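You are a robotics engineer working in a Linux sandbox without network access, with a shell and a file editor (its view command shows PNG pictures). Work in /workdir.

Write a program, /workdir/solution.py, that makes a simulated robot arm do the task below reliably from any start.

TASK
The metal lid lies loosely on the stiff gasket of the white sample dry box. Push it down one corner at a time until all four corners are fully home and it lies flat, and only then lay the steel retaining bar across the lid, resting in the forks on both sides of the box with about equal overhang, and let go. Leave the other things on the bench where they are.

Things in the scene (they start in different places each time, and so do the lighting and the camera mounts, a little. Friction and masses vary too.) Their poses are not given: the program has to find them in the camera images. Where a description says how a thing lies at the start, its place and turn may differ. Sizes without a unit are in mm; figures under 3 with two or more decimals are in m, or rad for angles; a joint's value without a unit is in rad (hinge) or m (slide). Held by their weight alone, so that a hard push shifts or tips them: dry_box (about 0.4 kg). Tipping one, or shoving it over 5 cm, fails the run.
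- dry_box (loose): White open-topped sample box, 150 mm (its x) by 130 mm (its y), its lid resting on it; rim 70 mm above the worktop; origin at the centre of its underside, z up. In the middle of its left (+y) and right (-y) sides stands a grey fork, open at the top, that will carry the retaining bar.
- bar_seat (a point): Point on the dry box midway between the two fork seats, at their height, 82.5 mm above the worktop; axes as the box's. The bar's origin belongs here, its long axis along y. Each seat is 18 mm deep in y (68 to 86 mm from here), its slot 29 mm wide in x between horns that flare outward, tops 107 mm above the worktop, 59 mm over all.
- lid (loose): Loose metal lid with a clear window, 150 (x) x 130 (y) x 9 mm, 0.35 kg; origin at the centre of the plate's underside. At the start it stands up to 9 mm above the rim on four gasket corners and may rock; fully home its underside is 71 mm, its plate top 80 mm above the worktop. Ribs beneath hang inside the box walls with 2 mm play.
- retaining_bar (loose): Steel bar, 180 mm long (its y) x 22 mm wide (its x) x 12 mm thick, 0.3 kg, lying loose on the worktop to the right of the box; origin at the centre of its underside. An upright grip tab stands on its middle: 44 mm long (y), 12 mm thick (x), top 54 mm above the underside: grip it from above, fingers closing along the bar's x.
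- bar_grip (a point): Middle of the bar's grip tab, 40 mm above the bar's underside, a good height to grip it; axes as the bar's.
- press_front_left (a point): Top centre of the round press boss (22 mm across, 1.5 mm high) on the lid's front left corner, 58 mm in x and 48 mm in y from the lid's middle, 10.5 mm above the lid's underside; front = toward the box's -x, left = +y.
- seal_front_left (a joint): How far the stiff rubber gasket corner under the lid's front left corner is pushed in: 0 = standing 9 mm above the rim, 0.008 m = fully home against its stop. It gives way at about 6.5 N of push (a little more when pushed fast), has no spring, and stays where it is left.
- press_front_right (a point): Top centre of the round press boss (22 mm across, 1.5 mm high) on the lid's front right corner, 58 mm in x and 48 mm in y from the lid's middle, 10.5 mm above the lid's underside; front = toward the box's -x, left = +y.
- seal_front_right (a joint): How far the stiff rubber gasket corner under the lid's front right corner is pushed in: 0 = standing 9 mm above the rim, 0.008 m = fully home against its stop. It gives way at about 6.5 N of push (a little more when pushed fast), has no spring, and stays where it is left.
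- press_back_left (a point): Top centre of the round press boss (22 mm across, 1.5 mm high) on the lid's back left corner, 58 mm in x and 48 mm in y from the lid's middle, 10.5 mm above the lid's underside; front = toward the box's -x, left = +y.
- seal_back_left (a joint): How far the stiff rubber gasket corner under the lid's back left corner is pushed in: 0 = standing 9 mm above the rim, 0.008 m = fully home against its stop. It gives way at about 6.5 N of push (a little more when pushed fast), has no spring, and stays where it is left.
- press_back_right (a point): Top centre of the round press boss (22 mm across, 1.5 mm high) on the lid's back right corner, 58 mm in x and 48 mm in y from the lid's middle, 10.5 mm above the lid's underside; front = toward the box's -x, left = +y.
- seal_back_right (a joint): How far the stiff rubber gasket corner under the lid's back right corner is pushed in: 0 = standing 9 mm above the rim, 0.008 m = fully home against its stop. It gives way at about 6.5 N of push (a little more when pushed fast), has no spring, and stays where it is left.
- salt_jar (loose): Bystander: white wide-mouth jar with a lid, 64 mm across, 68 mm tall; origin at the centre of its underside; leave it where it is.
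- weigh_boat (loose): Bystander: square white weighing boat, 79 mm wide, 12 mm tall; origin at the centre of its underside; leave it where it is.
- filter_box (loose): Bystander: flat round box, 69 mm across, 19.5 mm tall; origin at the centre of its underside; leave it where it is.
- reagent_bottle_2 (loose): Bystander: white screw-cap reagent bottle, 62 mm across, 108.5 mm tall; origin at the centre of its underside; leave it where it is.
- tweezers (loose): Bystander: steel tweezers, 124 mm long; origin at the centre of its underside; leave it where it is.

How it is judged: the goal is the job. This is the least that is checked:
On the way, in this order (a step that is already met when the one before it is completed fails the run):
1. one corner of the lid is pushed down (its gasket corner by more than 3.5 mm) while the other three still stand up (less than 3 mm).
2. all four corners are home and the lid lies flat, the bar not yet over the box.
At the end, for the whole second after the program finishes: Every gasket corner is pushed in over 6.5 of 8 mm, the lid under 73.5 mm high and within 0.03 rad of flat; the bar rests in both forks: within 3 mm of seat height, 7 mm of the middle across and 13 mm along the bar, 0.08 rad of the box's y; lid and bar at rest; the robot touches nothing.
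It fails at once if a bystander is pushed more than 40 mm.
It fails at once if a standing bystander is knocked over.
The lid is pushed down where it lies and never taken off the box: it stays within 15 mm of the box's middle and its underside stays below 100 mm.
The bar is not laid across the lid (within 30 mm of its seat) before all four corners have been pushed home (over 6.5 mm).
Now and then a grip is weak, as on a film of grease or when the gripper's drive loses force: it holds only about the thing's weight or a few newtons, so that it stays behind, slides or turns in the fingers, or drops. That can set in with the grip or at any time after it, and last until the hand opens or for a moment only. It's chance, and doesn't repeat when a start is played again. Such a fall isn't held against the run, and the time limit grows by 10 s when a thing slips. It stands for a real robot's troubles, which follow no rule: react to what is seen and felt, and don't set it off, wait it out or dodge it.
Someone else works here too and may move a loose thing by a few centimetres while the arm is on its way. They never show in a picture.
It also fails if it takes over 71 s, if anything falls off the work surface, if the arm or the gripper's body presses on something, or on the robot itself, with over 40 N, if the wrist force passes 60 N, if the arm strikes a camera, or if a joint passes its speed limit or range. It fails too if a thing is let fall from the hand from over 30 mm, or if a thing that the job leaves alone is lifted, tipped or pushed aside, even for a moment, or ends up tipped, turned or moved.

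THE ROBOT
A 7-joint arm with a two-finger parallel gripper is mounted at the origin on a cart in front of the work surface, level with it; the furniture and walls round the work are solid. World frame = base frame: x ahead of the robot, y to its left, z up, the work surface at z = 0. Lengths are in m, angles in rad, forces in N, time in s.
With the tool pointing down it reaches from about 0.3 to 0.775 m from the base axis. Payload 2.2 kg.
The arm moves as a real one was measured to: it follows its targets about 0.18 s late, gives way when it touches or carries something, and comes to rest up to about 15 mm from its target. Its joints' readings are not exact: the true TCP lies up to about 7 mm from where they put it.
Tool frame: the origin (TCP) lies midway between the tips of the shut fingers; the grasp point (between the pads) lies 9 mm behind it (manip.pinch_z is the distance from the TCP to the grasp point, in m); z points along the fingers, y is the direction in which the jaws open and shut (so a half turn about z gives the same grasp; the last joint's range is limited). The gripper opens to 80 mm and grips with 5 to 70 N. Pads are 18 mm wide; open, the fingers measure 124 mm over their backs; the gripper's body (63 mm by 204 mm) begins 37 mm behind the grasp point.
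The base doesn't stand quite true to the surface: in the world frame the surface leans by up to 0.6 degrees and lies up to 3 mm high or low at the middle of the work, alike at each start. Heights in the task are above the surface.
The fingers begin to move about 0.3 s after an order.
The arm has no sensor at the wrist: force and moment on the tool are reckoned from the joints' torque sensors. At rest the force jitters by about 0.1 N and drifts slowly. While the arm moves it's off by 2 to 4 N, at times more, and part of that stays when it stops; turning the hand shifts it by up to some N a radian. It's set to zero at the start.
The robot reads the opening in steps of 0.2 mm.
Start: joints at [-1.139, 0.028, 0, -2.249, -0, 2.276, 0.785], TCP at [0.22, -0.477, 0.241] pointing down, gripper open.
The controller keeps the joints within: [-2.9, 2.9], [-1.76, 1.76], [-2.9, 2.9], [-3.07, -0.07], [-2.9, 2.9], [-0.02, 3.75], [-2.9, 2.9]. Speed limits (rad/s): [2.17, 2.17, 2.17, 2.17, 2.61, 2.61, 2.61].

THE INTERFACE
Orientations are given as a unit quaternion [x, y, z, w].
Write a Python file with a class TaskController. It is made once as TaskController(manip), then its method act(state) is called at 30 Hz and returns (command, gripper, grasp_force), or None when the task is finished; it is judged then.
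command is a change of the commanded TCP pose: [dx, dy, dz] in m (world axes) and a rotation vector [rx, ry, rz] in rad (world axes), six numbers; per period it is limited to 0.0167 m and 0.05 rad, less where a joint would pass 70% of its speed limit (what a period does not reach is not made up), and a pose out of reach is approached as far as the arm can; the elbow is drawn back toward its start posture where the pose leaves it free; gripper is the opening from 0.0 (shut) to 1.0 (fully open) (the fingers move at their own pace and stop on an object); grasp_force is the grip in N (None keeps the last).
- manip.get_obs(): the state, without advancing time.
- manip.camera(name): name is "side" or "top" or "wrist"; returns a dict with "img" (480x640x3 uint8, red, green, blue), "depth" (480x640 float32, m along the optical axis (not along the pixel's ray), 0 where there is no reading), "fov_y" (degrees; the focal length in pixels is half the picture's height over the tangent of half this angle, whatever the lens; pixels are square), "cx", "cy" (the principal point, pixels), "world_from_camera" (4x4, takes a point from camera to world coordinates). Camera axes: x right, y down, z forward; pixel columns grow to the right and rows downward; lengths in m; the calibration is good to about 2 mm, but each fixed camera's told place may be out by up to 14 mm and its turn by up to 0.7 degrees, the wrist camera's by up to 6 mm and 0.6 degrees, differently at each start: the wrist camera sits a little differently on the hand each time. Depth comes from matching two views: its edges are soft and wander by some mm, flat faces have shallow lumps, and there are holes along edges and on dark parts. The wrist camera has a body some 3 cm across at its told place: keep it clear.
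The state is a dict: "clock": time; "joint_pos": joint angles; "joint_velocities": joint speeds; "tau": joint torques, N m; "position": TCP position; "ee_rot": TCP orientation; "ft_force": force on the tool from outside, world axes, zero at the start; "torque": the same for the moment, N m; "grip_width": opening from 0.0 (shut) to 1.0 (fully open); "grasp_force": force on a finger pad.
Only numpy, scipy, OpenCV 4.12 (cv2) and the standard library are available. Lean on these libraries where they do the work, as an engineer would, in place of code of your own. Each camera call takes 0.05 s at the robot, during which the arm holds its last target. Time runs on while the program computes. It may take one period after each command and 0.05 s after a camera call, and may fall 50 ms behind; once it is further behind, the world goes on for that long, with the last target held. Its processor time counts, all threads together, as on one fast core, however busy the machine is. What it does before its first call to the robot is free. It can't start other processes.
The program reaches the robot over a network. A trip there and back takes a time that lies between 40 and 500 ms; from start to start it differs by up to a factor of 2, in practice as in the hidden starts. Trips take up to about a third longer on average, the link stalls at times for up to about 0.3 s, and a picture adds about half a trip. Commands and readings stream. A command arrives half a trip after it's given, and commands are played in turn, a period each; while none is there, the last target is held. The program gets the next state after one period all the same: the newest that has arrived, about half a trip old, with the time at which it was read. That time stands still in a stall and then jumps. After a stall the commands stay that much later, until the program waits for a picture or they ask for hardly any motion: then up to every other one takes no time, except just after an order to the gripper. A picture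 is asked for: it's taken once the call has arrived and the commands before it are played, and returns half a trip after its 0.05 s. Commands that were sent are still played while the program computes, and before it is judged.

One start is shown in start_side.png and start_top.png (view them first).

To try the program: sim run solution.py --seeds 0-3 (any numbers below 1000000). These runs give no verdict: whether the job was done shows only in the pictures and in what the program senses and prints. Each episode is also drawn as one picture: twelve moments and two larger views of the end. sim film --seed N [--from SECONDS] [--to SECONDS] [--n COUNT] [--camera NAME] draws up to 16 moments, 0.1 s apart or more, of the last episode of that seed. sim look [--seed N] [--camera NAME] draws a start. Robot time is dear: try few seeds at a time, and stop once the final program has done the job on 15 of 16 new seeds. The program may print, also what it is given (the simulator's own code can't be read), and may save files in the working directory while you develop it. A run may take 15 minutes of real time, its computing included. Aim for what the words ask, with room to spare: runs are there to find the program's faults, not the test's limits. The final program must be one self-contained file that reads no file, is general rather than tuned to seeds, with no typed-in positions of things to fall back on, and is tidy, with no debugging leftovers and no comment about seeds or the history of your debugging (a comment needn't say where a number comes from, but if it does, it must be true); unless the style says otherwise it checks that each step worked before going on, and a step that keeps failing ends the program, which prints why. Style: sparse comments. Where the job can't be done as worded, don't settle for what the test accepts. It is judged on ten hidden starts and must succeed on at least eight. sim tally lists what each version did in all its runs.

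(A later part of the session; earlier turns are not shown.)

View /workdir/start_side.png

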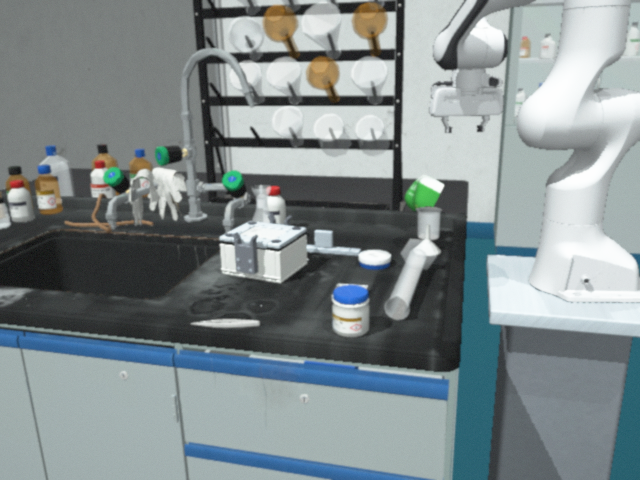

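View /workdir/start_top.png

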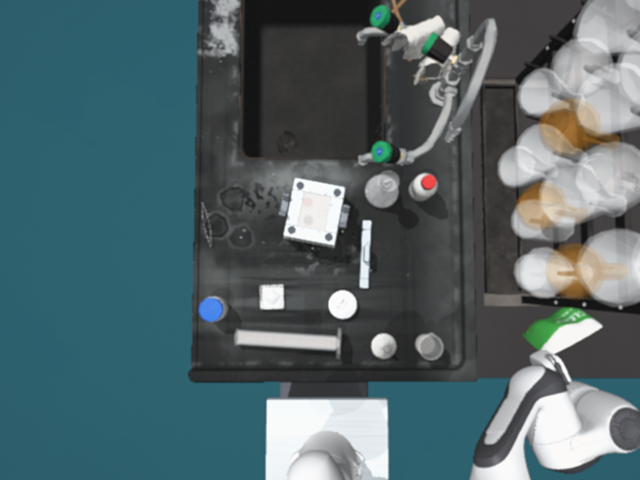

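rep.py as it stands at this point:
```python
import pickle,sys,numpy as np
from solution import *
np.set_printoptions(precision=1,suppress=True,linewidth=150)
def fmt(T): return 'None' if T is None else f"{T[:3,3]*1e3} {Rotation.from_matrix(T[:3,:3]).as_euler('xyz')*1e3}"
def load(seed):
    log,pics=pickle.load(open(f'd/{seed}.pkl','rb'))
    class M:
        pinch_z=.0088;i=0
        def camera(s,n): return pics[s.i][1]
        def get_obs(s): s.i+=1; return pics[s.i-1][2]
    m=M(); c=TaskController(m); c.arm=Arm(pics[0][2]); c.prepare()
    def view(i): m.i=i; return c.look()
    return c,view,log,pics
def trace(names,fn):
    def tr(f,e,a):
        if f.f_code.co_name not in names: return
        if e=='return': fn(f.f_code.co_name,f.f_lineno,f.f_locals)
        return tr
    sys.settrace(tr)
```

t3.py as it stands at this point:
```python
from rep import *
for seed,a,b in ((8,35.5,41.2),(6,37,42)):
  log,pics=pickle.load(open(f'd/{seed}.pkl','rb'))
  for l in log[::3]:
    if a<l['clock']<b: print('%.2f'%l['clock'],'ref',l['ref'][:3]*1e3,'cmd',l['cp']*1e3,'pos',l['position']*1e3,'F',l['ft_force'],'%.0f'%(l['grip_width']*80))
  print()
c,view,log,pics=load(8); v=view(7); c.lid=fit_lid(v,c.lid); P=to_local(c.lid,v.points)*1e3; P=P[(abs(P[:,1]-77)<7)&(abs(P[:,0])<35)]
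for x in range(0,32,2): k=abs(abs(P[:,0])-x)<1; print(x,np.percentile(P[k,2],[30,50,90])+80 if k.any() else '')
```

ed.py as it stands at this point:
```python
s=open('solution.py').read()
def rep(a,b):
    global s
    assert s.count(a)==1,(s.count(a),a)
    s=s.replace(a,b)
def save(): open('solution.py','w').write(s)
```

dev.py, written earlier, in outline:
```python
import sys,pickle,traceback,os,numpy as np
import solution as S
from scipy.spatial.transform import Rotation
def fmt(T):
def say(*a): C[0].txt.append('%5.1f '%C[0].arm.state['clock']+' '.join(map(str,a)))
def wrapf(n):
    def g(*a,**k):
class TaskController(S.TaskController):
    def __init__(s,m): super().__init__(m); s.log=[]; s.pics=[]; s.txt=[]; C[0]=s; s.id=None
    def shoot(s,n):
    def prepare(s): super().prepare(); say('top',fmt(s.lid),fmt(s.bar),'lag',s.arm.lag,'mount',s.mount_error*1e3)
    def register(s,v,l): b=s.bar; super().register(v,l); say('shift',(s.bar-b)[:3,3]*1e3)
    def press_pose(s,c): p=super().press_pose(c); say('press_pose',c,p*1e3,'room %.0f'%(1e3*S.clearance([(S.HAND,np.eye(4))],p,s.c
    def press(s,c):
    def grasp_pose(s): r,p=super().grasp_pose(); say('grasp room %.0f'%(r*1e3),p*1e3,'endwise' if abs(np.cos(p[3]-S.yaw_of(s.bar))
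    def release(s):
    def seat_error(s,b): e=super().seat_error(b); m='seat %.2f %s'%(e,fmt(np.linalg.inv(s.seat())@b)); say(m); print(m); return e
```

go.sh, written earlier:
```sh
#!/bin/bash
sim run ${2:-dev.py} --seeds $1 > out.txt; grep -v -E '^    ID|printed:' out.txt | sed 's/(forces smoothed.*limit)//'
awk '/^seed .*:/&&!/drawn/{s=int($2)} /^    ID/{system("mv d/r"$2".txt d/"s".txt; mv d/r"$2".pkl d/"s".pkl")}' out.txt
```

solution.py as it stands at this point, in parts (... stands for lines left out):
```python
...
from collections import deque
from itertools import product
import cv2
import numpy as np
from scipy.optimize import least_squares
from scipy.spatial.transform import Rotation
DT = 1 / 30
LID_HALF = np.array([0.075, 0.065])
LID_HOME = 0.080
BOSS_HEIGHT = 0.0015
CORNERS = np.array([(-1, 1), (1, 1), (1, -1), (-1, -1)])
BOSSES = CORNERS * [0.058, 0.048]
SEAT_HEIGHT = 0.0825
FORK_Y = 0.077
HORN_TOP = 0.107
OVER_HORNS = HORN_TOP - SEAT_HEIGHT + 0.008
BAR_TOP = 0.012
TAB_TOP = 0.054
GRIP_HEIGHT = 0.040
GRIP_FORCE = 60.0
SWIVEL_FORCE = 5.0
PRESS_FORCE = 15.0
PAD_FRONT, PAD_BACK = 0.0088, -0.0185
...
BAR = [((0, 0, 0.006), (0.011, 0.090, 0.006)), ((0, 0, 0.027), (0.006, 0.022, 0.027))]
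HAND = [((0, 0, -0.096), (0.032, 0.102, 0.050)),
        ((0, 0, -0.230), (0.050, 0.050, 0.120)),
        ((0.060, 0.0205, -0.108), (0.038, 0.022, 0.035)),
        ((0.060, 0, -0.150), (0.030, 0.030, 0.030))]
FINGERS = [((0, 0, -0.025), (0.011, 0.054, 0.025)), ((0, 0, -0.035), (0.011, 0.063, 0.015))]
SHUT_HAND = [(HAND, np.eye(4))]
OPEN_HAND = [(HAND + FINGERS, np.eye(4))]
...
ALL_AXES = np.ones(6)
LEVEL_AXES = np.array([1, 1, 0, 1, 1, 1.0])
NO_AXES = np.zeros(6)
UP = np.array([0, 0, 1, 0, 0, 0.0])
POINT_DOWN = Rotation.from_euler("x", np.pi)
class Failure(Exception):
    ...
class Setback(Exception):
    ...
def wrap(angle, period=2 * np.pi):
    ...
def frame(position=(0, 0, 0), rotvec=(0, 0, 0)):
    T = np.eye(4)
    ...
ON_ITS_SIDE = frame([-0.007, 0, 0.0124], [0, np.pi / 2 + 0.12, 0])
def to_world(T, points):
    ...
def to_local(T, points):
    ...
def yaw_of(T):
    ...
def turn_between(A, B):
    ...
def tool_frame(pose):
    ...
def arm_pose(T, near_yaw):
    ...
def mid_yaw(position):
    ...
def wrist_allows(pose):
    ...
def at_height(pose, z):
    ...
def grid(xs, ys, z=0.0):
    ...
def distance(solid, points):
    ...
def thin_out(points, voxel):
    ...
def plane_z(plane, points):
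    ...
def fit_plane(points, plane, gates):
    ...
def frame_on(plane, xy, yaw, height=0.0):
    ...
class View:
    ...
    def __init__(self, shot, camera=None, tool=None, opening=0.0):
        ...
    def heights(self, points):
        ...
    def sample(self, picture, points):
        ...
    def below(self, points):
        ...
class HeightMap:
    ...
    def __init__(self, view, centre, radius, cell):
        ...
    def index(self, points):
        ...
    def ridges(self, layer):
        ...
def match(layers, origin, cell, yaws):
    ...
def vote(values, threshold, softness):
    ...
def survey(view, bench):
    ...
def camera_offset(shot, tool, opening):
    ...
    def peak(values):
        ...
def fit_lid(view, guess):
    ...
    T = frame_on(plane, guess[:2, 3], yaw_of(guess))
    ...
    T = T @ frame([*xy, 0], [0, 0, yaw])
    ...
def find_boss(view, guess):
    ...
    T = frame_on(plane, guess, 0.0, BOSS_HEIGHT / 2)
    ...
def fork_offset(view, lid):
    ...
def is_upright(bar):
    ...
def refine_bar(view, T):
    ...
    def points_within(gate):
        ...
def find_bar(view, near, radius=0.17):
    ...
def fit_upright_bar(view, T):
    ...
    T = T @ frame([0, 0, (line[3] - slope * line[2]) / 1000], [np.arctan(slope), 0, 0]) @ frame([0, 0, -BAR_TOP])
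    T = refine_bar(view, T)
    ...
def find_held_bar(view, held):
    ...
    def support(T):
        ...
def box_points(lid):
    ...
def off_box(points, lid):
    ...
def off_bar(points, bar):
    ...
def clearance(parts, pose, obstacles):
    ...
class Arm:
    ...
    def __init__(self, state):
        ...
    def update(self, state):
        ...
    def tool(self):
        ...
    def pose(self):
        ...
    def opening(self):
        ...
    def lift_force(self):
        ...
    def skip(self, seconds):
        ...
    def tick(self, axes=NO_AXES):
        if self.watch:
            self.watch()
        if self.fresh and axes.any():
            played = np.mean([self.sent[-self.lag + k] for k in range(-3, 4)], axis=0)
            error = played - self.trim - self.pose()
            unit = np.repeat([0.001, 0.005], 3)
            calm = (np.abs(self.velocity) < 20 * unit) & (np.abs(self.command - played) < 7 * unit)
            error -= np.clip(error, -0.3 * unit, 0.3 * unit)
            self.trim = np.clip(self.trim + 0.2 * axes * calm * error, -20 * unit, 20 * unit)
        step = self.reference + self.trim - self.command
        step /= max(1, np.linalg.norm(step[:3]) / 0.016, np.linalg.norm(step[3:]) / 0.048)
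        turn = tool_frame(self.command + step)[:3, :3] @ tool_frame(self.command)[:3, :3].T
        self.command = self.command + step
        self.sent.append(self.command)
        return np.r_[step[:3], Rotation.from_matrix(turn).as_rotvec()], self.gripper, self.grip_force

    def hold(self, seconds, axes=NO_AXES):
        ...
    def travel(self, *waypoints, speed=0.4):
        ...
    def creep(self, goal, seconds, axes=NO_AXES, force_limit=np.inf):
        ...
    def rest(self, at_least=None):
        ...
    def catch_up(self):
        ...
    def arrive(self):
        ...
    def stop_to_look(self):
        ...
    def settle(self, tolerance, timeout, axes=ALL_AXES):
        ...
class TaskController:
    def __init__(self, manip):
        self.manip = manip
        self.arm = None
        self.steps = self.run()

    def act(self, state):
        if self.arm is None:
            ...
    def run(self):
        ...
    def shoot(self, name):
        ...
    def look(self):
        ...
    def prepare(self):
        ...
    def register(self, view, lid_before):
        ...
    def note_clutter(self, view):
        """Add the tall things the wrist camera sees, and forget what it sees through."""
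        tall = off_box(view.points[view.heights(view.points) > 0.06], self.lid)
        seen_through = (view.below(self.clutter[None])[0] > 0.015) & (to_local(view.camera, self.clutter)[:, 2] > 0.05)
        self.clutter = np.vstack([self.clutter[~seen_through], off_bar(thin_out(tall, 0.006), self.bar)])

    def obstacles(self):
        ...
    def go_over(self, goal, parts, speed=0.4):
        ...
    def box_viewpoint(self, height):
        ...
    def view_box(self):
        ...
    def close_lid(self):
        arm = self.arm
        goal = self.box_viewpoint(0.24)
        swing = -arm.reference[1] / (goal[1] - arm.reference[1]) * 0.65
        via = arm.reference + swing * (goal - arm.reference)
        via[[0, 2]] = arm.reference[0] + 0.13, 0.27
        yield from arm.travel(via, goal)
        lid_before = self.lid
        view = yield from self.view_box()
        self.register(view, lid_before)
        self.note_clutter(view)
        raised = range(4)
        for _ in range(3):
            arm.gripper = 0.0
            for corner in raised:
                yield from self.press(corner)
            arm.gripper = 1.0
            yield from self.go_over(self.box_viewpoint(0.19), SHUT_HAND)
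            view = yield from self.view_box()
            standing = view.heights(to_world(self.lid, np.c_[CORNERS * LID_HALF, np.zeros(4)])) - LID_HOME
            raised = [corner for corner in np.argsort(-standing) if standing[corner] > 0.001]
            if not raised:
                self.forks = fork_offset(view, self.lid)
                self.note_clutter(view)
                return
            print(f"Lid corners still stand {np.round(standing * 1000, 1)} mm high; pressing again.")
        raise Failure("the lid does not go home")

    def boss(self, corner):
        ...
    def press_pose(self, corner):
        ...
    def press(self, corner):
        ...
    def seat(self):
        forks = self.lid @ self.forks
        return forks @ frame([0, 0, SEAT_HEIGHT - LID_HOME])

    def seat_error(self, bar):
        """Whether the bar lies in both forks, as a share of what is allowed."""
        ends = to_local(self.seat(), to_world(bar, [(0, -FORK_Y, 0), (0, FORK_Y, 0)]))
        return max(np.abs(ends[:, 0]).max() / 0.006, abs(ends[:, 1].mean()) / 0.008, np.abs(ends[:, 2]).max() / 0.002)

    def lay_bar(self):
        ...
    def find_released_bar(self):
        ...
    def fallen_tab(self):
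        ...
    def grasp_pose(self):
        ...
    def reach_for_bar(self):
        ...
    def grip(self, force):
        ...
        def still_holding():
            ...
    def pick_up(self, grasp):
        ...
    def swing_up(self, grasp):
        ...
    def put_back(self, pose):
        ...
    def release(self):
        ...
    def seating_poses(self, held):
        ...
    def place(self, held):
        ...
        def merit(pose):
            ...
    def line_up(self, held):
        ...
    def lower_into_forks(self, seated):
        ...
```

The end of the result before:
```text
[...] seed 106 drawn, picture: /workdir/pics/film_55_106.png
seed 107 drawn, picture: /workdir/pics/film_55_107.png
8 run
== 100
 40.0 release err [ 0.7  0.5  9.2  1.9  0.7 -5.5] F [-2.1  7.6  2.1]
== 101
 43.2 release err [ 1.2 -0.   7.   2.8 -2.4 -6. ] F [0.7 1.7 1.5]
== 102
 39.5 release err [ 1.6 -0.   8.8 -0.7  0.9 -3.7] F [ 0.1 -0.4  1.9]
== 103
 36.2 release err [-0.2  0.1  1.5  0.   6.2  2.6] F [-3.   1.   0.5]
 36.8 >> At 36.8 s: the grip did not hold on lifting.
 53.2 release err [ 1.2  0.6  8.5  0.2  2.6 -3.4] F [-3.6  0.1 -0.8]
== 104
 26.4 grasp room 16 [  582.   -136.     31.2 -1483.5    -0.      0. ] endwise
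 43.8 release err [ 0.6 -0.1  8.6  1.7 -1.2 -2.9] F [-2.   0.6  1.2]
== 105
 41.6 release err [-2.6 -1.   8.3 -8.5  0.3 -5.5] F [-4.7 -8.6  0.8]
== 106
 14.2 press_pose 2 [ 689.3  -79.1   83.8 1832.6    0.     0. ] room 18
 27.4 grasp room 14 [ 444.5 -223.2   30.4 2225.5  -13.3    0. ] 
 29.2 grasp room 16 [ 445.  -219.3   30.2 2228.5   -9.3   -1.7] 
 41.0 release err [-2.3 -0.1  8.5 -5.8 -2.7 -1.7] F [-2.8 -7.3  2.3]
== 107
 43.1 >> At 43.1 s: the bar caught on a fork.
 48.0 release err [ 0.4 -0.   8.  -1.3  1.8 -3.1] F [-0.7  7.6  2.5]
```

```bash
cd /workdir; tail -22 d/107.txt; cat > t3.py <<'E'
from rep import *
log,pics=pickle.load(open(f'd/107.pkl','rb'))
for l in log[::3]:
    if 38.3<l['clock']<43.3: print('%.2f'%l['clock'],'ref',l['ref'][:3]*1e3,'cmd',l['cp']*1e3,'pos',l['position']*1e3,'F',l['ft_force'],'%.0f'%(l['grasp_force']))
log,pics=pickle.load(open(f'd/103.pkl','rb')); print([round(l['grasp_force']) for l in log[::3] if 33<l['clock']<37])
E
python3 t3.py; grep -E "grasp|held" d/103.txt d/106.txt; grep press d/106.txt; python3 -c "
import cv2,numpy as np
o=[cv2.resize(cv2.imread(f'pics/film_55_{s}.png')[675:],None,fx=.75,fy=.75) for s in range(100,108)]
cv2.imwrite('m.png',np.hstack([np.vstack(o[:4]),np.vstack(o[4:])]))"
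```

View /workdir/m.png

```text
 20.9 find_boss [565.4  34.3  90.1] d=[ 0.8  2.2 -0.6]
 24.5 pressed 3 F [-5.2 -2.4 20.9] max 28.4 err before [-3.9 -1.4] at [-1.8 -1.3] z 80.0 lag 10
 26.2 fit_lid [619.3  89.5  82.3] [ -3.1  -8.1 150.6] 
 26.2 fork_offset [-0.3  0.   0. ] [0.  0.  2.4] 
 26.2 grasp room 50 [ 460.  -221.    31.2 1221.7   -0.    -0. ] 
 28.9 find_bar [ 453.2 -219.8   -0.4] [   1.6    2.  2793.4] 
 28.9 grasp room 44 [ 453.2 -219.8   30.8 1222.6   -2.1   -1.3] 
 30.7 find_bar [ 454.2 -217.1   -0.8] [  -1.9    2.4 2797.8] 
 30.7 grasp room 46 [ 454.1 -217.1   30.4 1227.1    1.    -2.9] 
 35.1 find_held_bar [ 0.1 -0.3 33.5] [ 3136.3     2.7 -1577.2] 
 38.4 fit_lid [619.3  90.1  82.2] [ -1.5  -8.7 150.5] 
 38.4 find_held_bar [ 0.6  0.1 40.4] [ 3131.6    -7.  -1587.4] 
 39.5 fit_lid [619.3  90.2  82.1] [ -2.7  -8.5 152.2] 
 39.5 find_held_bar [ 0.7  0.1 40.2] [ 3128.9    -5.4 -1594.7] 
 43.1 >> At 43.1 s: the bar caught on a fork.
 44.4 fit_lid [619.6  90.8  82.2] [ -1.2  -8.  144.1] 
 44.4 find_held_bar [ 0.9 -0.3 40.1] [ 3125.6    -7.8 -1586. ] 
 48.0 release err [ 0.4 -0.   8.  -1.3  1.8 -3.1] F [-0.7  7.6  2.5]
 49.8 find_bar [620.5  89.5  84.6] [ -2.  -16.1 139. ] 
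 49.8 fit_lid [619.9  89.6  82.3] [ -2.9  -8.2 145.2] 
 49.8 seat 0.25 [ 0.8 -0.2 -0.2] [ 0.8 -7.8 -8.6]
 49.8 >> Done at 49.8 s: the lid is home and the bar rests in both forks.
38.53 ref [618.9  89.6 168.3] cmd [623.3  88.  172.4] pos [615.5  89.3 167.3] F [-2.   8.3 -4.2] 60
38.62 ref [618.9  89.7 165.9] cmd [624.   88.1 170.1] pos [616.1  89.  168. ] F [-2.7  7.2 -4.6] 60
38.73 ref [618.9  89.8 162.7] cmd [624.3  88.3 166.8] pos [616.4  88.7 168.2] F [-2.2  6.8 -4.8] 60
38.83 ref [618.8  89.8 159.6] cmd [624.3  88.6 163.8] pos [616.8  88.5 167.7] F [-1.4  6.8 -4.7] 60
38.93 ref [618.8  89.9 157.8] cmd [624.4  88.9 162. ] pos [617.1  88.3 165.6] F [ 1.4  6.4 -4.2] 60
39.02 ref [618.8  89.9 157.6] cmd [624.8  89.1 161.8] pos [617.1  88.3 162.8] F [ 0.7  5.6 -4.6] 60
39.12 ref [618.8  89.9 157.6] cmd [625.3  89.3 161.8] pos [616.9  88.5 159.5] F [ 2.8  6.6 -3.7] 60
39.23 ref [618.8  89.9 157.6] cmd [625.6  89.4 162.3] pos [617.   88.8 157. ] F [ 1.9  9.5 -4.1] 60
39.58 ref [618.8  89.9 157.1] cmd [625.5  89.7 162.2] pos [619.1  88.6 157.2] F [-0.5  8.7 -3. ] 60
39.67 ref [618.8  89.9 154.8] cmd [625.4  90.  159.9] pos [619.3  88.6 157.4] F [-0.9  8.6 -3.6] 60
39.77 ref [618.8  89.9 151.5] cmd [625.3  90.2 156.5] pos [619.4  88.5 157.5] F [-0.9  8.3 -4. ] 60
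39.88 ref [618.8  90.  147.8] cmd [625.3  90.5 152.8] pos [619.3  88.4 157.1] F [-0.3  8.1 -3.9] 60
39.97 ref [618.8  90.  144.7] cmd [625.3  90.7 149.7] pos [619.   88.3 155.9] F [ 0.1  8.  -3.5] 60
40.08 ref [618.8  90.  143. ] cmd [625.3  91.1 148. ] pos [618.3  88.2 153.1] F [ 1.   6.4 -1.6] 60
40.17 ref [618.8  90.  142.8] cmd [625.4  91.3 147.9] pos [618.2  88.4 149.7] F [-0.7  6.7 -2. ] 60
40.27 ref [618.8  90.  142.8] cmd [625.4  91.5 147.9] pos [618.6  88.6 146.5] F [-0.5  6.  -3.1] 60
40.38 ref [618.8  90.  142.8] cmd [625.4  91.6 147.9] pos [619.1  88.7 144.1] F [ 1.3  6.4 -1.6] 60
40.47 ref [618.8  90.  142.8] cmd [625.2  91.7 147.9] pos [619.5  88.8 143.3] F [ 0.8  6.4 -0.9] 60
40.57 ref [618.8  90.  142.6] cmd [625.   91.9 147.7] pos [619.9  88.9 143.2] F [ 1.   5.7 -1. ] 60
40.67 ref [618.8  90.  141.6] cmd [624.7  92.  146.6] pos [620.   89.1 143.3] F [1.  5.1 0. ] 60
40.77 ref [618.8  90.  139.9] cmd [624.5  92.  144.9] pos [620.1  89.3 143.3] F [ 0.2  4.9 -0.5] 60
40.88 ref [618.8  90.  137.6] cmd [624.3  92.  142.6] pos [620.2  89.6 143.3] F [ 0.5  4.6 -1.6] 60
40.98 ref [618.8  90.  134.9] cmd [624.   92.  139.9] pos [620.4  89.8 143.1] F [ 1.1  5.6 -1.1] 60
41.08 ref [618.8  90.  131.9] cmd [623.7  92.  136.9] pos [620.6  89.9 142.2] F [ 0.9  5.3 -1.7] 60
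41.17 ref [618.8  90.  128.8] cmd [623.3  92.  133.8] pos [620.7  90.  140.2] F [ 1.6  5.6 -0.6] 60
41.27 ref [618.8  90.  125.7] cmd [623.   92.  130.8] pos [620.8  90.1 137.5] F [-0.7  5.  -0.1] 60
41.37 ref [618.8  90.  122.8] cmd [622.5  92.  127.9] pos [621.4  90.1 136.4] F [0.3 4.7 0.4] 60
41.47 ref [618.8  90.  120.2] cmd [621.8  92.  125.3] pos [621.8  90.3 136.6] F [-0.2  4.9  1.6] 60
41.57 ref [618.8  90.  118.1] cmd [621.3  92.  123.2] pos [621.8  90.2 136.3] F [-0.4  4.4  3. ] 60
41.63 ref [618.8  90.  116.6] cmd [620.9  92.  121.7] pos [621.9  90.1 136. ] F [-0.6  3.7  4.7] 60
41.77 ref [618.8  90.  115.9] cmd [620.3  92.  120.9] pos [622.2  90.  135.6] F [-2.5  3.9  6.6] 60
41.88 ref [618.8  90.  115.8] cmd [620.   92.  120.9] pos [622.5  90.1 135.4] F [-1.5  4.3  7.1] 60
41.98 ref [618.8  90.  115.8] cmd [620.   92.  120.9] pos [622.5  90.  135.2] F [-2.1  4.5  6.8] 60
42.08 ref [618.8  90.  115.8] cmd [620.   92.  120.9] pos [622.5  90.  135.1] F [-1.7  3.6  6.8] 60
42.17 ref [618.8  90.  115.8] cmd [620.   92.  120.9] pos [622.5  90.  135.1] F [-2.2  3.6  7.1] 60
42.27 ref [618.8  90.  115.8] cmd [618.8  92.  120.9] pos [622.5  90.  135. ] F [-2.4  3.6  6.9] 60
42.38 ref [618.8  90.  115.8] cmd [617.7  92.  120.9] pos [622.5  90.  135. ] F [-2.4  3.5  7.1] 60
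42.48 ref [618.8  90.  115.8] cmd [617.2  92.  120.9] pos [622.4  90.  135. ] F [-2.2  3.1  7.3] 60
42.58 ref [618.8  90.  115.8] cmd [616.9  92.  120.9] pos [622.4  89.9 134.9] F [-1.7  3.6  6.9] 60
42.67 ref [618.8  90.  115.8] cmd [616.4  92.  120.9] pos [622.3  89.9 134.8] F [-1.8  3.7  7.4] 60
42.77 ref [618.8  90.  115.8] cmd [615.6  92.  120.9] pos [622.3  89.9 134.8] F [-1.2  3.6  7.4] 60
42.88 ref [618.8  90.  115.8] cmd [614.9  92.  120.9] pos [622.3  89.9 134.8] F [-1.2  3.6  7.2] 60
42.98 ref [618.8  90.  115.8] cmd [614.3  92.  120.9] pos [622.3  89.9 134.7] F [-0.8  3.3  7.5] 60
43.08 ref [618.8  90.  116.1] cmd [613.9  92.  121.1] pos [622.3  89.8 134.6] F [-0.6  3.1  7.6] 60
43.17 ref [618.8  90.  119.8] cmd [613.9  92.  124.8] pos [622.3  89.8 134.5] F [-0.5  3.5  8.3] 60
43.27 ref [618.8  90.  126.6] cmd [613.9  92.  131.6] pos [622.3  89.8 134.5] F [-0.1  3.5  8.3] 60
[0, 0, 0, 0, 0, 0, 0, 0, 0, 0, 1, 60, 25, 10, 9, 9, 9, 9, 9, 9, 9, 9, 9, 9, 9, 9, 9, 9, 9, 9, 9, 9, 9, 9, 0, 0, 0, 0]
d/103.txt: 26.8 grasp room 32 [ 516.  -106.    31.2  436.3   -0.    -0. ] 
d/103.txt: 29.2 grasp room 28 [ 506.4 -116.1   31.7  466.1  -10.2   -8.5] 
d/103.txt: 31.0 grasp room 25 [ 505.8 -113.1   31.3  474.5   -6.4   -8.8] 
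d/103.txt: 35.1 find_held_bar [-3.4  0.  44.6] [-3127.5     0.9 -1568.4] 
d/103.txt: 38.3 grasp room 29 [ 506.8 -117.1   31.8  472.5  -10.5   -8. ] 
d/103.txt: 38.7 grasp room 29 [ 506.9 -117.4   31.8  462.8  -10.6   -8. ] 
d/103.txt: 40.6 grasp room 26 [ 506.8 -113.2   31.3  472.3   -6.5   -9. ] 
d/103.txt: 44.8 find_held_bar [ 1.1 -0.3 32.3] [ 3136.     -0.6 -1568.9] 
d/103.txt: 47.9 find_held_bar [ 1.5  0.1 32.6] [ 3133.1    -6.8 -1579. ] 
d/103.txt: 49.5 find_held_bar [ 1.5  0.  32.6] [ 3131.     -7.4 -1575.8] 
d/106.txt: 25.3 grasp room 27 [ 449.  -222.    31.2 2181.7    0.    -0. ] 
d/106.txt: 27.4 grasp room 14 [ 444.5 -223.2   30.4 2225.5  -13.3    0. ] 
d/106.txt: 29.2 grasp room 16 [ 445.  -219.3   30.2 2228.5   -9.3   -1.7] 
d/106.txt: 33.1 find_held_bar [ 1.1  0.4 32.4] [-3138.3    12.7  1571.1] 
d/106.txt: 36.6 find_held_bar [ 1.1  0.  32.5] [-3141.4     6.8  1573.6] 
d/106.txt: 37.5 find_held_bar [ 0.6 -0.3 32.2] [3140.1  -17.6 1575.3] 
  5.1 press_pose 0 [ 576.8   17.7   81.7 1570.8    0.     0. ] room 50
  9.8 pressed 0 F [-9.1 -1.2 23.2] max 25.4 err before [-1.  -1.1] at [-3.3 -0.2] z 81.8 lag 11
  9.8 press_pose 1 [ 692.1   17.4   83.4 1570.8    0.     0. ] room 50
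 14.2 pressed 1 F [-7.7 -0.1 18.2] max 20.0 err before [0.5 0.6] at [1.  1.2] z 81.2 lag 11
 14.2 press_pose 2 [ 689.3  -79.1   83.8 1832.6    0.     0. ] room 18
 18.6 pressed 2 F [-3.4 -1.2 19.4] max 22.7 err before [-2.2  0.9] at [-2.6  0.4] z 80.8 lag 10
 18.6 press_pose 3 [ 573.3  -75.8   81.9 1832.6    0.     0. ] room 50
 23.5 pressed 3 F [-7.3  0.5 15.9] max 27.4 err before [-3.9  0.6] at [-3.6  0.2] z 80.4 lag 10
```

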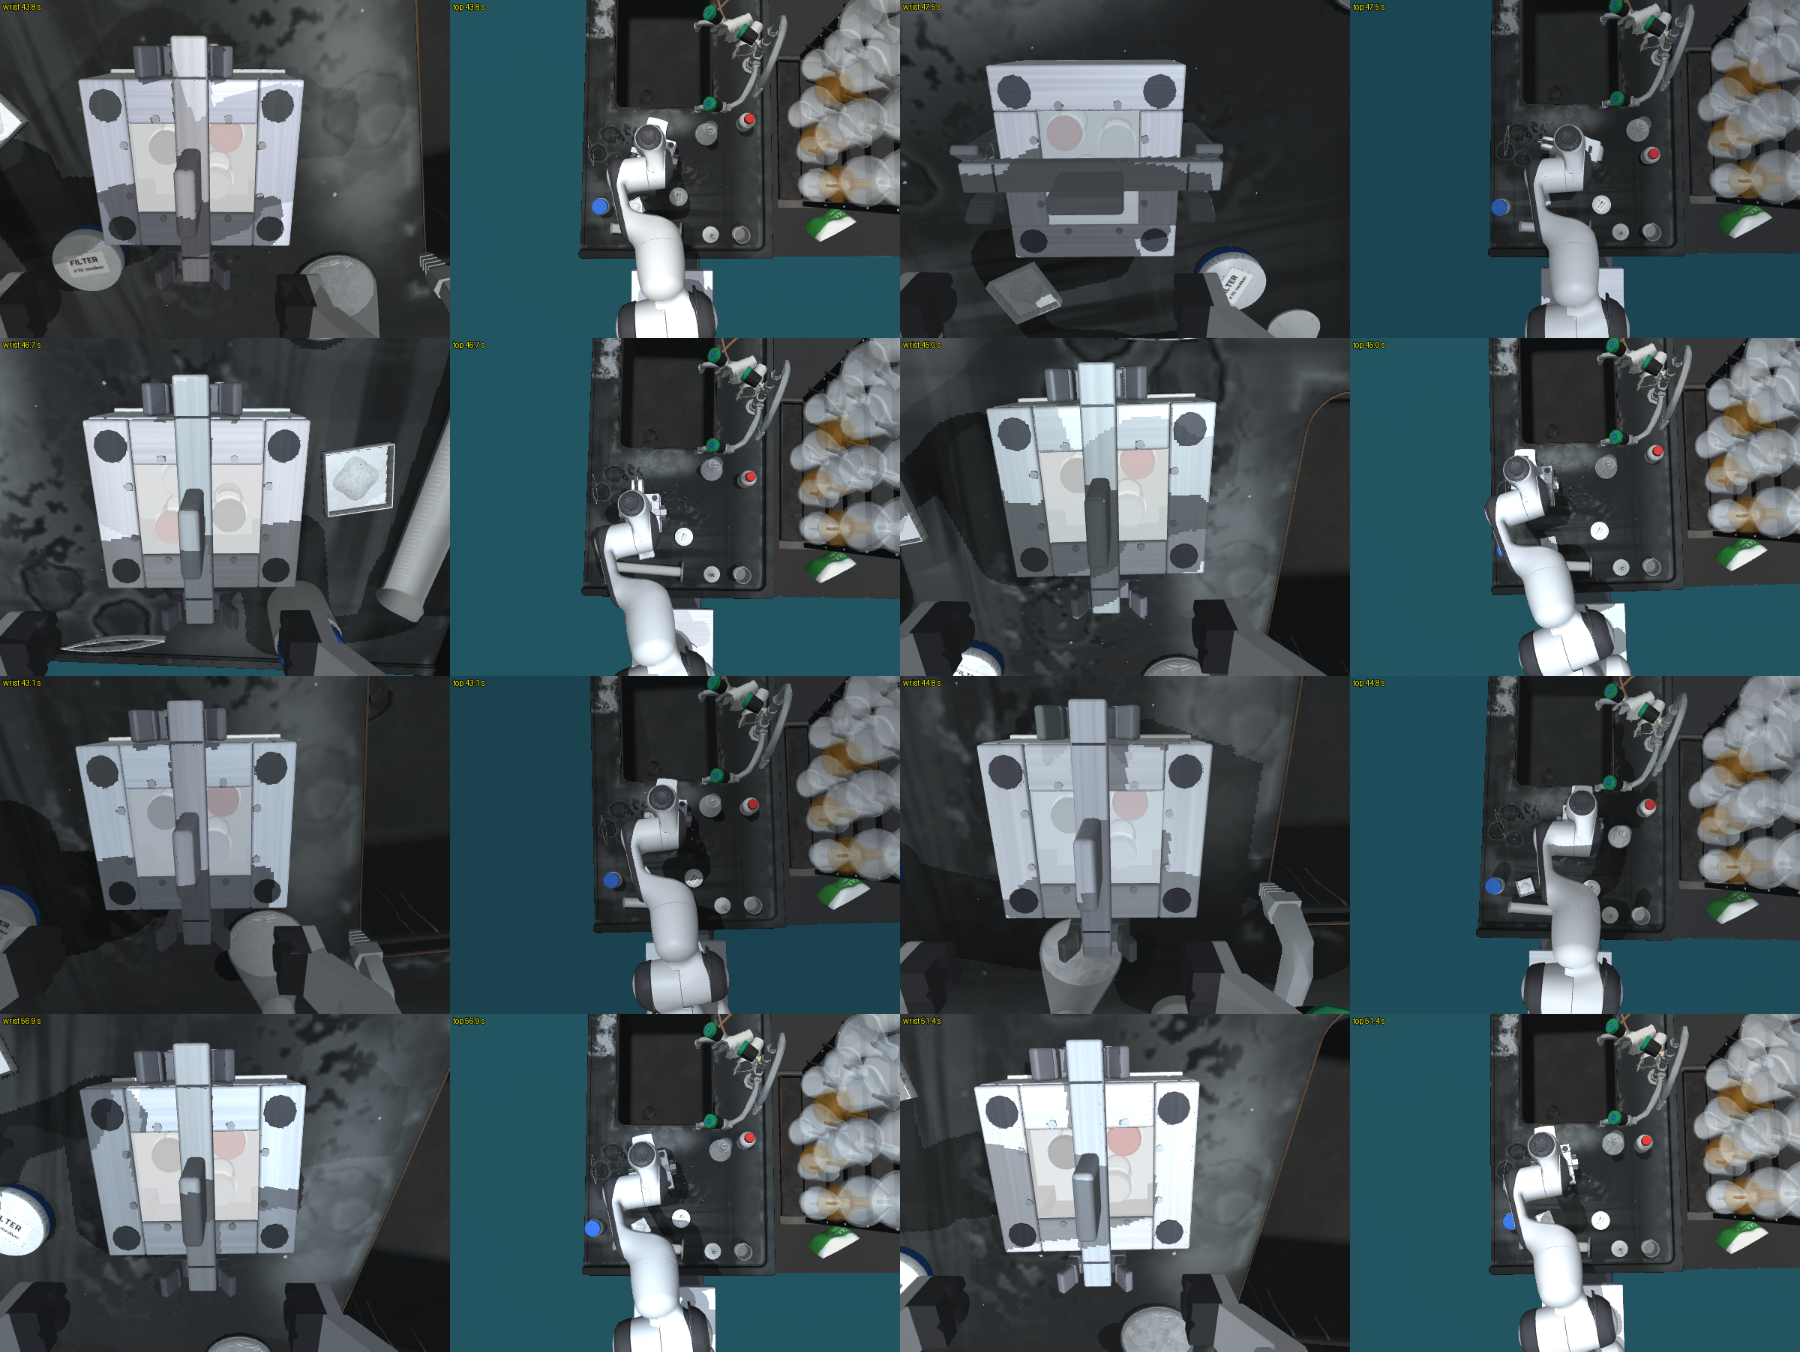

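```bash
cd /workdir; python3 - <<'E'
import ed
from ed import *
rep("""        self.clutter = np.vstack([self.clutter[~seen_through], off_bar(thin_out(tall, 0.006), self.bar)])
""","""        self.clutter = thin_out(np.vstack([off_bar(tall, self.bar), self.clutter[~seen_through]]), 0.006)
""")
rep("""        swing = -arm.reference[1] / (goal[1] - arm.reference[1]) * 0.65
        via = arm.reference + swing * (goal - arm.reference)
        via[[0, 2]] = arm.reference[0] + 0.13, 0.27
""","""        # Swing in close to the base before reaching out, to stay clear of the drying rack.
        via = (arm.reference + goal) / 2 + 0.03 * UP
        via[:2] = arm.reference[:2] + [0.13, 0.3]
""")
rep('"""Whether the bar lies in both forks, as a share of what is allowed."""','"""How far the bar is from lying in both forks; under 1 counts as seated."""')
rep("""        forks = self.lid @ self.forks
        return forks @ frame(""","""        return self.lid @ self.forks @ frame(""")
rep("""        self.arm = None
        self.steps""","""        self.arm = None
        self.camera_to_tool = self.mount_error = None
        self.table = self.bench = self.clutter = None
        self.lid = self.forks = self.bar = None
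        self.steps""")
rep("""        if self.fresh and axes.any():
""","""        if self.fresh and axes.any():
            # Compare the reading with the command it answers to, so that trim still under way is not added twice.
""")
save()
E
cat > inj.py <<'E'
import sys; sys.path.insert(0,'/workdir')
import dev,numpy as np,solution as S
class TaskController(dev.TaskController):
    n=0
    def press(s,c):
        if c==2: s.lid=S.frame([.022,.022,0])@s.lid@S.frame(rotvec=[0,0,.1])
        yield from super().press(c)
    def place(s,h):
        if s.n==0: s.lid=S.frame([-.025,.02,0])@s.lid@S.frame(rotvec=[0,0,-.12])
        yield from super().place(h)
    def lower_into_forks(s,p):
        s.n+=1
        if s.n>1: return (yield from super().lower_into_forks(p))
        k=int(s.id)%2; print('mode',k)
        q=p+np.r_[s.lid[:3,:3]@([.024,0,0] if k else [0,.022,0]),0,0,0]
        yield from s.arm.creep(q+.033*S.UP,.5); yield from s.arm.creep(q+(.02 if k else -.003)*S.UP,1,S.LEVEL_AXES); yield from s.arm.rest(); return True
E
./go.sh 2,3,4 inj.py; for i in 2 3 4; do echo == $i; grep -vE "pressed|press_pose" d/$i.txt | tail -n +4; done
```

```text
seed 2: ran (66.2 s, 1.91 s of it while the program computed)
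  peaks : {'wrist_N': 26.62, 'joint_speed': 0.47}; upsets: ['retaining_bar was moved 19 mm at 22.3 s']
    mode 1
    seat 35.28 [156.6   3.3 -70.2] [-3103.8  1457.9    44.9]
    At 52.3 s: the bar lies on its side; swinging it upright.
    seat 0.28 [ 1.6  0.3 -0. ] [    2.4    -3.7 -3140.2]
    Done at 64.6 s: the lid is home and the bar rests in both forks.
seed 3: ran (64.58 s, 2.05 s of it while the program computed)
  peaks : {'wrist_N': 24.73, 'joint_speed': 0.48}; upsets: ['retaining_bar was moved 25 mm at 1.6 s']
    mode 1
    seat 35.16 [160.1  -9.2 -70.3] [-3139.   1458.3   -58.8]
    At 50.9 s: the bar lies on its side; swinging it upright.
    seat 0.18 [ 0.8 -1.4 -0.1] [0.5 1.8 4. ]
    Done at 63.0 s: the lid is home and the bar rests in both forks.
seed 4: ran (67.78 s, 2.0 s of it while the program computed)
  peaks : {'wrist_N': 22.8, 'joint_speed': 0.48}
    mode 0
    seat 2.46 [-1.8 19.7 -0. ] [   -1.8    -1.1 -3140.1]
    seat 0.20 [ 1.  -0.4 -0. ] [   -0.5   -22.8 -3139.2]
    Done at 66.2 s: the lid is home and the bar rests in both forks.
seed 2 drawn, picture: /workdir/pics/film_58_2.png
seed 3 drawn, picture: /workdir/pics/film_58_3.png
seed 4 drawn, picture: /workdir/pics/film_58_4.png
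3 run
== 2
  6.5 find_boss [512.4  58.6  89.3] d=[-2.4  3.   0.9]
 10.9 find_boss [625.3  28.8  88.9] d=[ 0.5 -1.2 -1.7]
 15.1 find_boss None 
 16.8 fit_lid [559.2  -3.3  85. ] [ -71.4  -22.5 -251.8] 
 18.7 find_boss [601.6 -63.7  89.6] d=[-1.8  0.3 -1.7]
 23.1 find_boss [489.6 -34.7  88.6] d=[ 0.4  0.1 -0.1]
 28.5 fit_lid [560.5  -3.7  81. ] [  -2.7  -17.9 -240.7] 
 28.5 fork_offset [-0.5  0.   0. ] [ 0.   0.  -2.7] 
 28.5 grasp room 32 [ 460.  -206.    31.2  523.6   -0.    -0. ] 
 30.4 find_bar [ 476.5 -215.9   -0.5] [  -2.3   15.7 2061.1] 
 30.4 grasp room 46 [ 476.2 -215.5   30.7  490.3  -12.8   -9.5] 
 32.6 find_bar [ 476.2 -212.4   -0.8] [  -4.7   13.6 2065.3] 
 32.6 grasp room 44 [ 475.8 -212.1   30.4  494.5   -9.8  -10.6] 
 36.7 find_held_bar [-0.6  0.6 32.2] [ 3135.2   -18.4 -1579.3] 
 39.6 fit_lid [560.2  -2.3  81.6] [  -0.2  -19.  -241.1] 
 39.6 find_held_bar [-0.5  0.3 32.1] [-3139.7   -16.4 -1578.6] 
 41.5 fit_lid [560.   -2.3  81. ] [  -1.3  -19.  -240.6] 
 41.5 find_held_bar [-0.7  0.4 31.8] [-3141.4   -28.9 -1579.6] 
 43.5 release err [-0.4 -0.7  3.8  2.  -3.4  4.6] F [-3.5  0.5 -2.2]
 45.6 find_bar [714.1 -39.   15.7] [3137.2 1439.8 -241. ] 
 45.6 fit_lid [560.7  -3.9  80.6] [  -4.8  -18.3 -241.2] 
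 45.6 seat 35.28 [156.6   3.3 -70.2] [-3103.8  1457.9    44.9]
 45.6 grasp room 6 [ 672.8  -29.1    6.1 -236.5   -7.6  -17.8] endwise
 48.5 find_bar [712.2 -39.1  14.2] [3069.6 1437.7 -308.5] 
 48.5 grasp room 4 [ 670.9  -29.3    4.7 -235.9  -13.7  -13.4] endwise
 50.5 find_bar [711.1 -35.4  14. ] [3099.  1440.8 -274. ] 
 50.5 grasp room 2 [ 669.8  -25.7    4.5 -231.1  -10.9  -13.1] endwise
 52.3 >> At 52.3 s: the bar lies on its side; swinging it upright.
 55.8 find_held_bar [ 5.4 -1.  40.6] [-3136.8  -261.1 -3140.1] 
 58.2 fit_lid [560.1  -7.2  80.1] [ -12.1  -15.8 -240.6] 
 58.2 find_held_bar [ 5.5  1.3 40.6] [-3138.4  -257.5 -3135.8] 
 60.0 fit_lid [559.6  -6.8  80.2] [ -10.9  -15.9 -240.3] 
 60.0 find_held_bar [ 5.5  0.4 40.5] [-3136.3  -258.  -3137.5] 
 62.5 release err [ 1.5  0.1  7.5 -1.8 -0.9 -0.8] F [1.3 2.3 1.1]
 64.6 find_bar [561.   -6.2  83.2] [   9.7   12.2 2895.9] 
 64.6 fit_lid [560.   -6.2  80.7] [  -7.3  -15.8 -244.4] 
 64.6 seat 0.28 [ 1.6  0.3 -0. ] [    2.4    -3.7 -3140.2]
 64.6 >> Done at 64.6 s: the lid is home and the bar rests in both forks.
== 3
  6.3 find_boss [563.4  77.   90.1] d=[-0.8  3.8  0.4]
 10.6 find_boss [679.3  81.5  90.3] d=[ 0.  -1.3 -0.5]
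 14.7 find_boss None 
 16.7 fit_lid [625.1  30.5  86.4] [-80.4 -14.8  42. ] 
 18.6 find_boss [683.6 -14.4  90.8] d=[-1.4  0.4 -1.8]
 23.3 find_boss [568.7 -18.9  89.4] d=[ 1.   0.4 -1.5]
 28.2 fit_lid [626.1  30.   81.8] [-9.8 -8.1 58.3] 
 28.2 fork_offset [0.8 0.  0. ] [ 0.   0.  -0.8] 
 28.2 grasp room 37 [ 434.  -191.    31.2 1832.6    0.    -0. ] 
 30.2 find_bar [ 419.3 -167.    -0.7] [-12.7   1.9 302.3] 
 30.2 grasp room 23 [ 419.2 -166.6   30.5 1873.1  -12.7   -1.9] 
 32.1 find_bar [ 419.9 -163.    -0.6] [ -8.8  -1.7 299. ] 
 32.1 grasp room 24 [ 419.8 -162.7   30.6 1869.8   -7.9   -4.2] 
 36.0 find_held_bar [ 1.4  0.1 32.6] [-3136.3    -3.5  1567.6] 
 38.9 fit_lid [625.9  31.8  82.2] [-8.  -9.6 55.3] 
 38.9 find_held_bar [ 1.1  0.1 32.6] [-3139.4    -1.7  1565.3] 
 40.6 fit_lid [626.   31.3  81.7] [-9.8 -9.2 58.5] 
 40.6 find_held_bar [ 1.5  0.1 32.8] [-3131.1    -5.4  1564.7] 
 42.6 release err [-0.1 -1.1  4.3  2.5 -7.1  5.5] F [-2.6 -3.7 -5.2]
 44.3 find_bar [788.   28.5  15.3] [3057.7 1448.8  -89.1] 
 44.3 fit_lid [626.2  29.5  81.7] [-11.   -8.4  56.5] 
 44.3 seat 35.16 [160.1  -9.2 -70.3] [-3139.   1458.3   -58.8]
 44.3 grasp room 8 [745.4  28.6   6.1  -4.5 -10.8  -9.5] endwise
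 47.2 find_bar [787.3  28.1  15.5] [3113.8 1432.6  -33.6] 
 47.2 grasp room 7 [744.9  28.3   6.2  -5.5  -5.4 -11.8] endwise
 49.1 find_bar [786.3  32.5  14.8] [3102.5 1441.6  -42.4] 
 49.1 grasp room 6 [743.8  32.6   5.6  -3.   -3.6  -9.5] endwise
 50.9 >> At 50.9 s: the bar lies on its side; swinging it upright.
 54.2 find_held_bar [ 4.9 -0.4 40.9] [3136.7 -242.3 3138.4] 
 56.5 fit_lid [627.2  28.3  81.2] [ -6.1 -12.   55.7] 
 56.5 find_held_bar [ 5.1 -0.2 40.7] [ 3139.   -247.2 -3141.6] 
 58.3 fit_lid [626.9  28.4  81.2] [ -5.2 -12.3  57.4] 
 58.3 find_held_bar [ 5.3 -0.4 40.8] [3132.7 -253.2 3140.4] 
 61.0 release err [ 0.9 -0.1  5.7  2.8  2.  -0.8] F [-2.3 -0.9 -1.4]
 63.0 find_bar [628.6  27.7  84.1] [ -1.9 -10.5  61.8] 
 63.0 fit_lid [627.   29.1  81.6] [ -2.3 -12.3  58.7] 
 63.0 seat 0.18 [ 0.8 -1.4 -0.1] [0.5 1.8 4. ]
 63.0 >> Done at 63.0 s: the lid is home and the bar rests in both forks.
== 4
  6.2 find_boss [605.3  43.2  89.6] d=[-0.5  3.5  0.5]
 10.4 find_boss [717.6  13.   90.3] d=[-0.2 -2.2 -0.6]
 14.9 find_boss None 
 16.8 fit_lid [651.6 -19.7  86. ] [ -79.1  -17.9 -255.7] 
 19.2 find_boss [693.3 -79.6  90.3] d=[-2.3  0.8 -2. ]
 23.4 find_boss [582.1 -49.3  89. ] d=[ 1.   1.  -1.2]
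 29.0 fit_lid [653.6 -19.6  81.4] [  -7.5  -11.2 -242. ] 
 29.0 fork_offset [-0.3  0.   0. ] [ 0.   0.  -2.5] 
 29.0 grasp room 15 [  509.   -249.     31.2 -1832.6     0.      0. ] endwise
 34.1 find_bar [ 500.8 -246.9   -0.7] [ -12.5    7.6 1308.7] 
 34.1 grasp room 14 [  500.5  -246.6    30.5 -1832.8   -10.6   -10.1] endwise
 35.8 find_bar [ 500.5 -243.9   -0.8] [ -13.3    4.1 1307.2] 
 35.8 grasp room 12 [  500.1  -243.7    30.4 -1834.4    -7.5   -11.8] endwise
 39.8 find_held_bar [-0.3 -0.2 32.2] [3141.4    0.6 3138.9] 
 43.5 fit_lid None 
 44.3 fit_lid [653.6 -19.3  81.8] [   0.5  -14.2 -242.4] 
 44.3 find_held_bar [-0.5 -0.2 32.2] [3140.3    4.4 3137.7] 
 46.7 fit_lid [653.3 -19.4  81.2] [  -1.   -14.7 -243.3] 
 46.7 find_held_bar [-0.5 -0.5 32. ] [3141.5    1.4 3136.3] 
 48.6 release err [-1.6  0.   3.8  3.9  2.5  4.6] F [ 5.9 -0.8 -1.8]
 50.6 find_bar [656.9  -0.9  84. ] [   0.2   13.2 2897.1] 
 50.6 fit_lid [654.2 -20.5  81.6] [  -1.9  -14.3 -243.5] 
 50.6 seat 2.46 [-1.8 19.7 -0. ] [   -1.8    -1.1 -3140.1]
 50.6 grasp room 34 [  656.5    -0.8   115.2 -1815.3    -3.3   -12.8] 
 50.9 find_bar [656.5  -2.4  84. ] [   0.1   10.8 2895.4] 
 50.9 grasp room 33 [  656.1    -2.3   115.2 -1817.     -2.8   -10.5] 
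 53.8 find_bar [656.9   0.8  83.9] [   1.6    3.3 2887.9] 
 53.8 grasp room 33 [  656.8     0.9   115.1 -1824.5    -2.4    -2.7] 
 58.4 find_held_bar [-0.3 -0.2 32.3] [-3139.3    10.9  1562.8] 
 59.9 fit_lid [652.7 -20.1  81.4] [  -1.9  -19.8 -243.1] 
 59.9 find_held_bar [-0.1 -0.4 32.6] [-3135.7     0.6  1558.4] 
 61.6 fit_lid [652.2 -19.9  81.5] [  -1.2  -19.7 -241.7] 
 61.6 find_held_bar [-0.1 -0.9 32.3] [-3133.1   -17.2  1564.7] 
 64.3 release err [ 0.6 -0.3  8.2  0.8 -2.4 -2.1] F [0.6 2.1 2.7]
 66.2 find_bar [653.7 -21.8  83.9] [   2.6   -2.  2896.2] 
 66.2 fit_lid [653.1 -21.2  81.4] [  -3.2  -20.8 -245.2] 
 66.2 seat 0.20 [ 1.  -0.4 -0. ] [   -0.5   -22.8 -3139.2]
 66.2 >> Done at 66.2 s: the lid is home and the bar rests in both forks.
```

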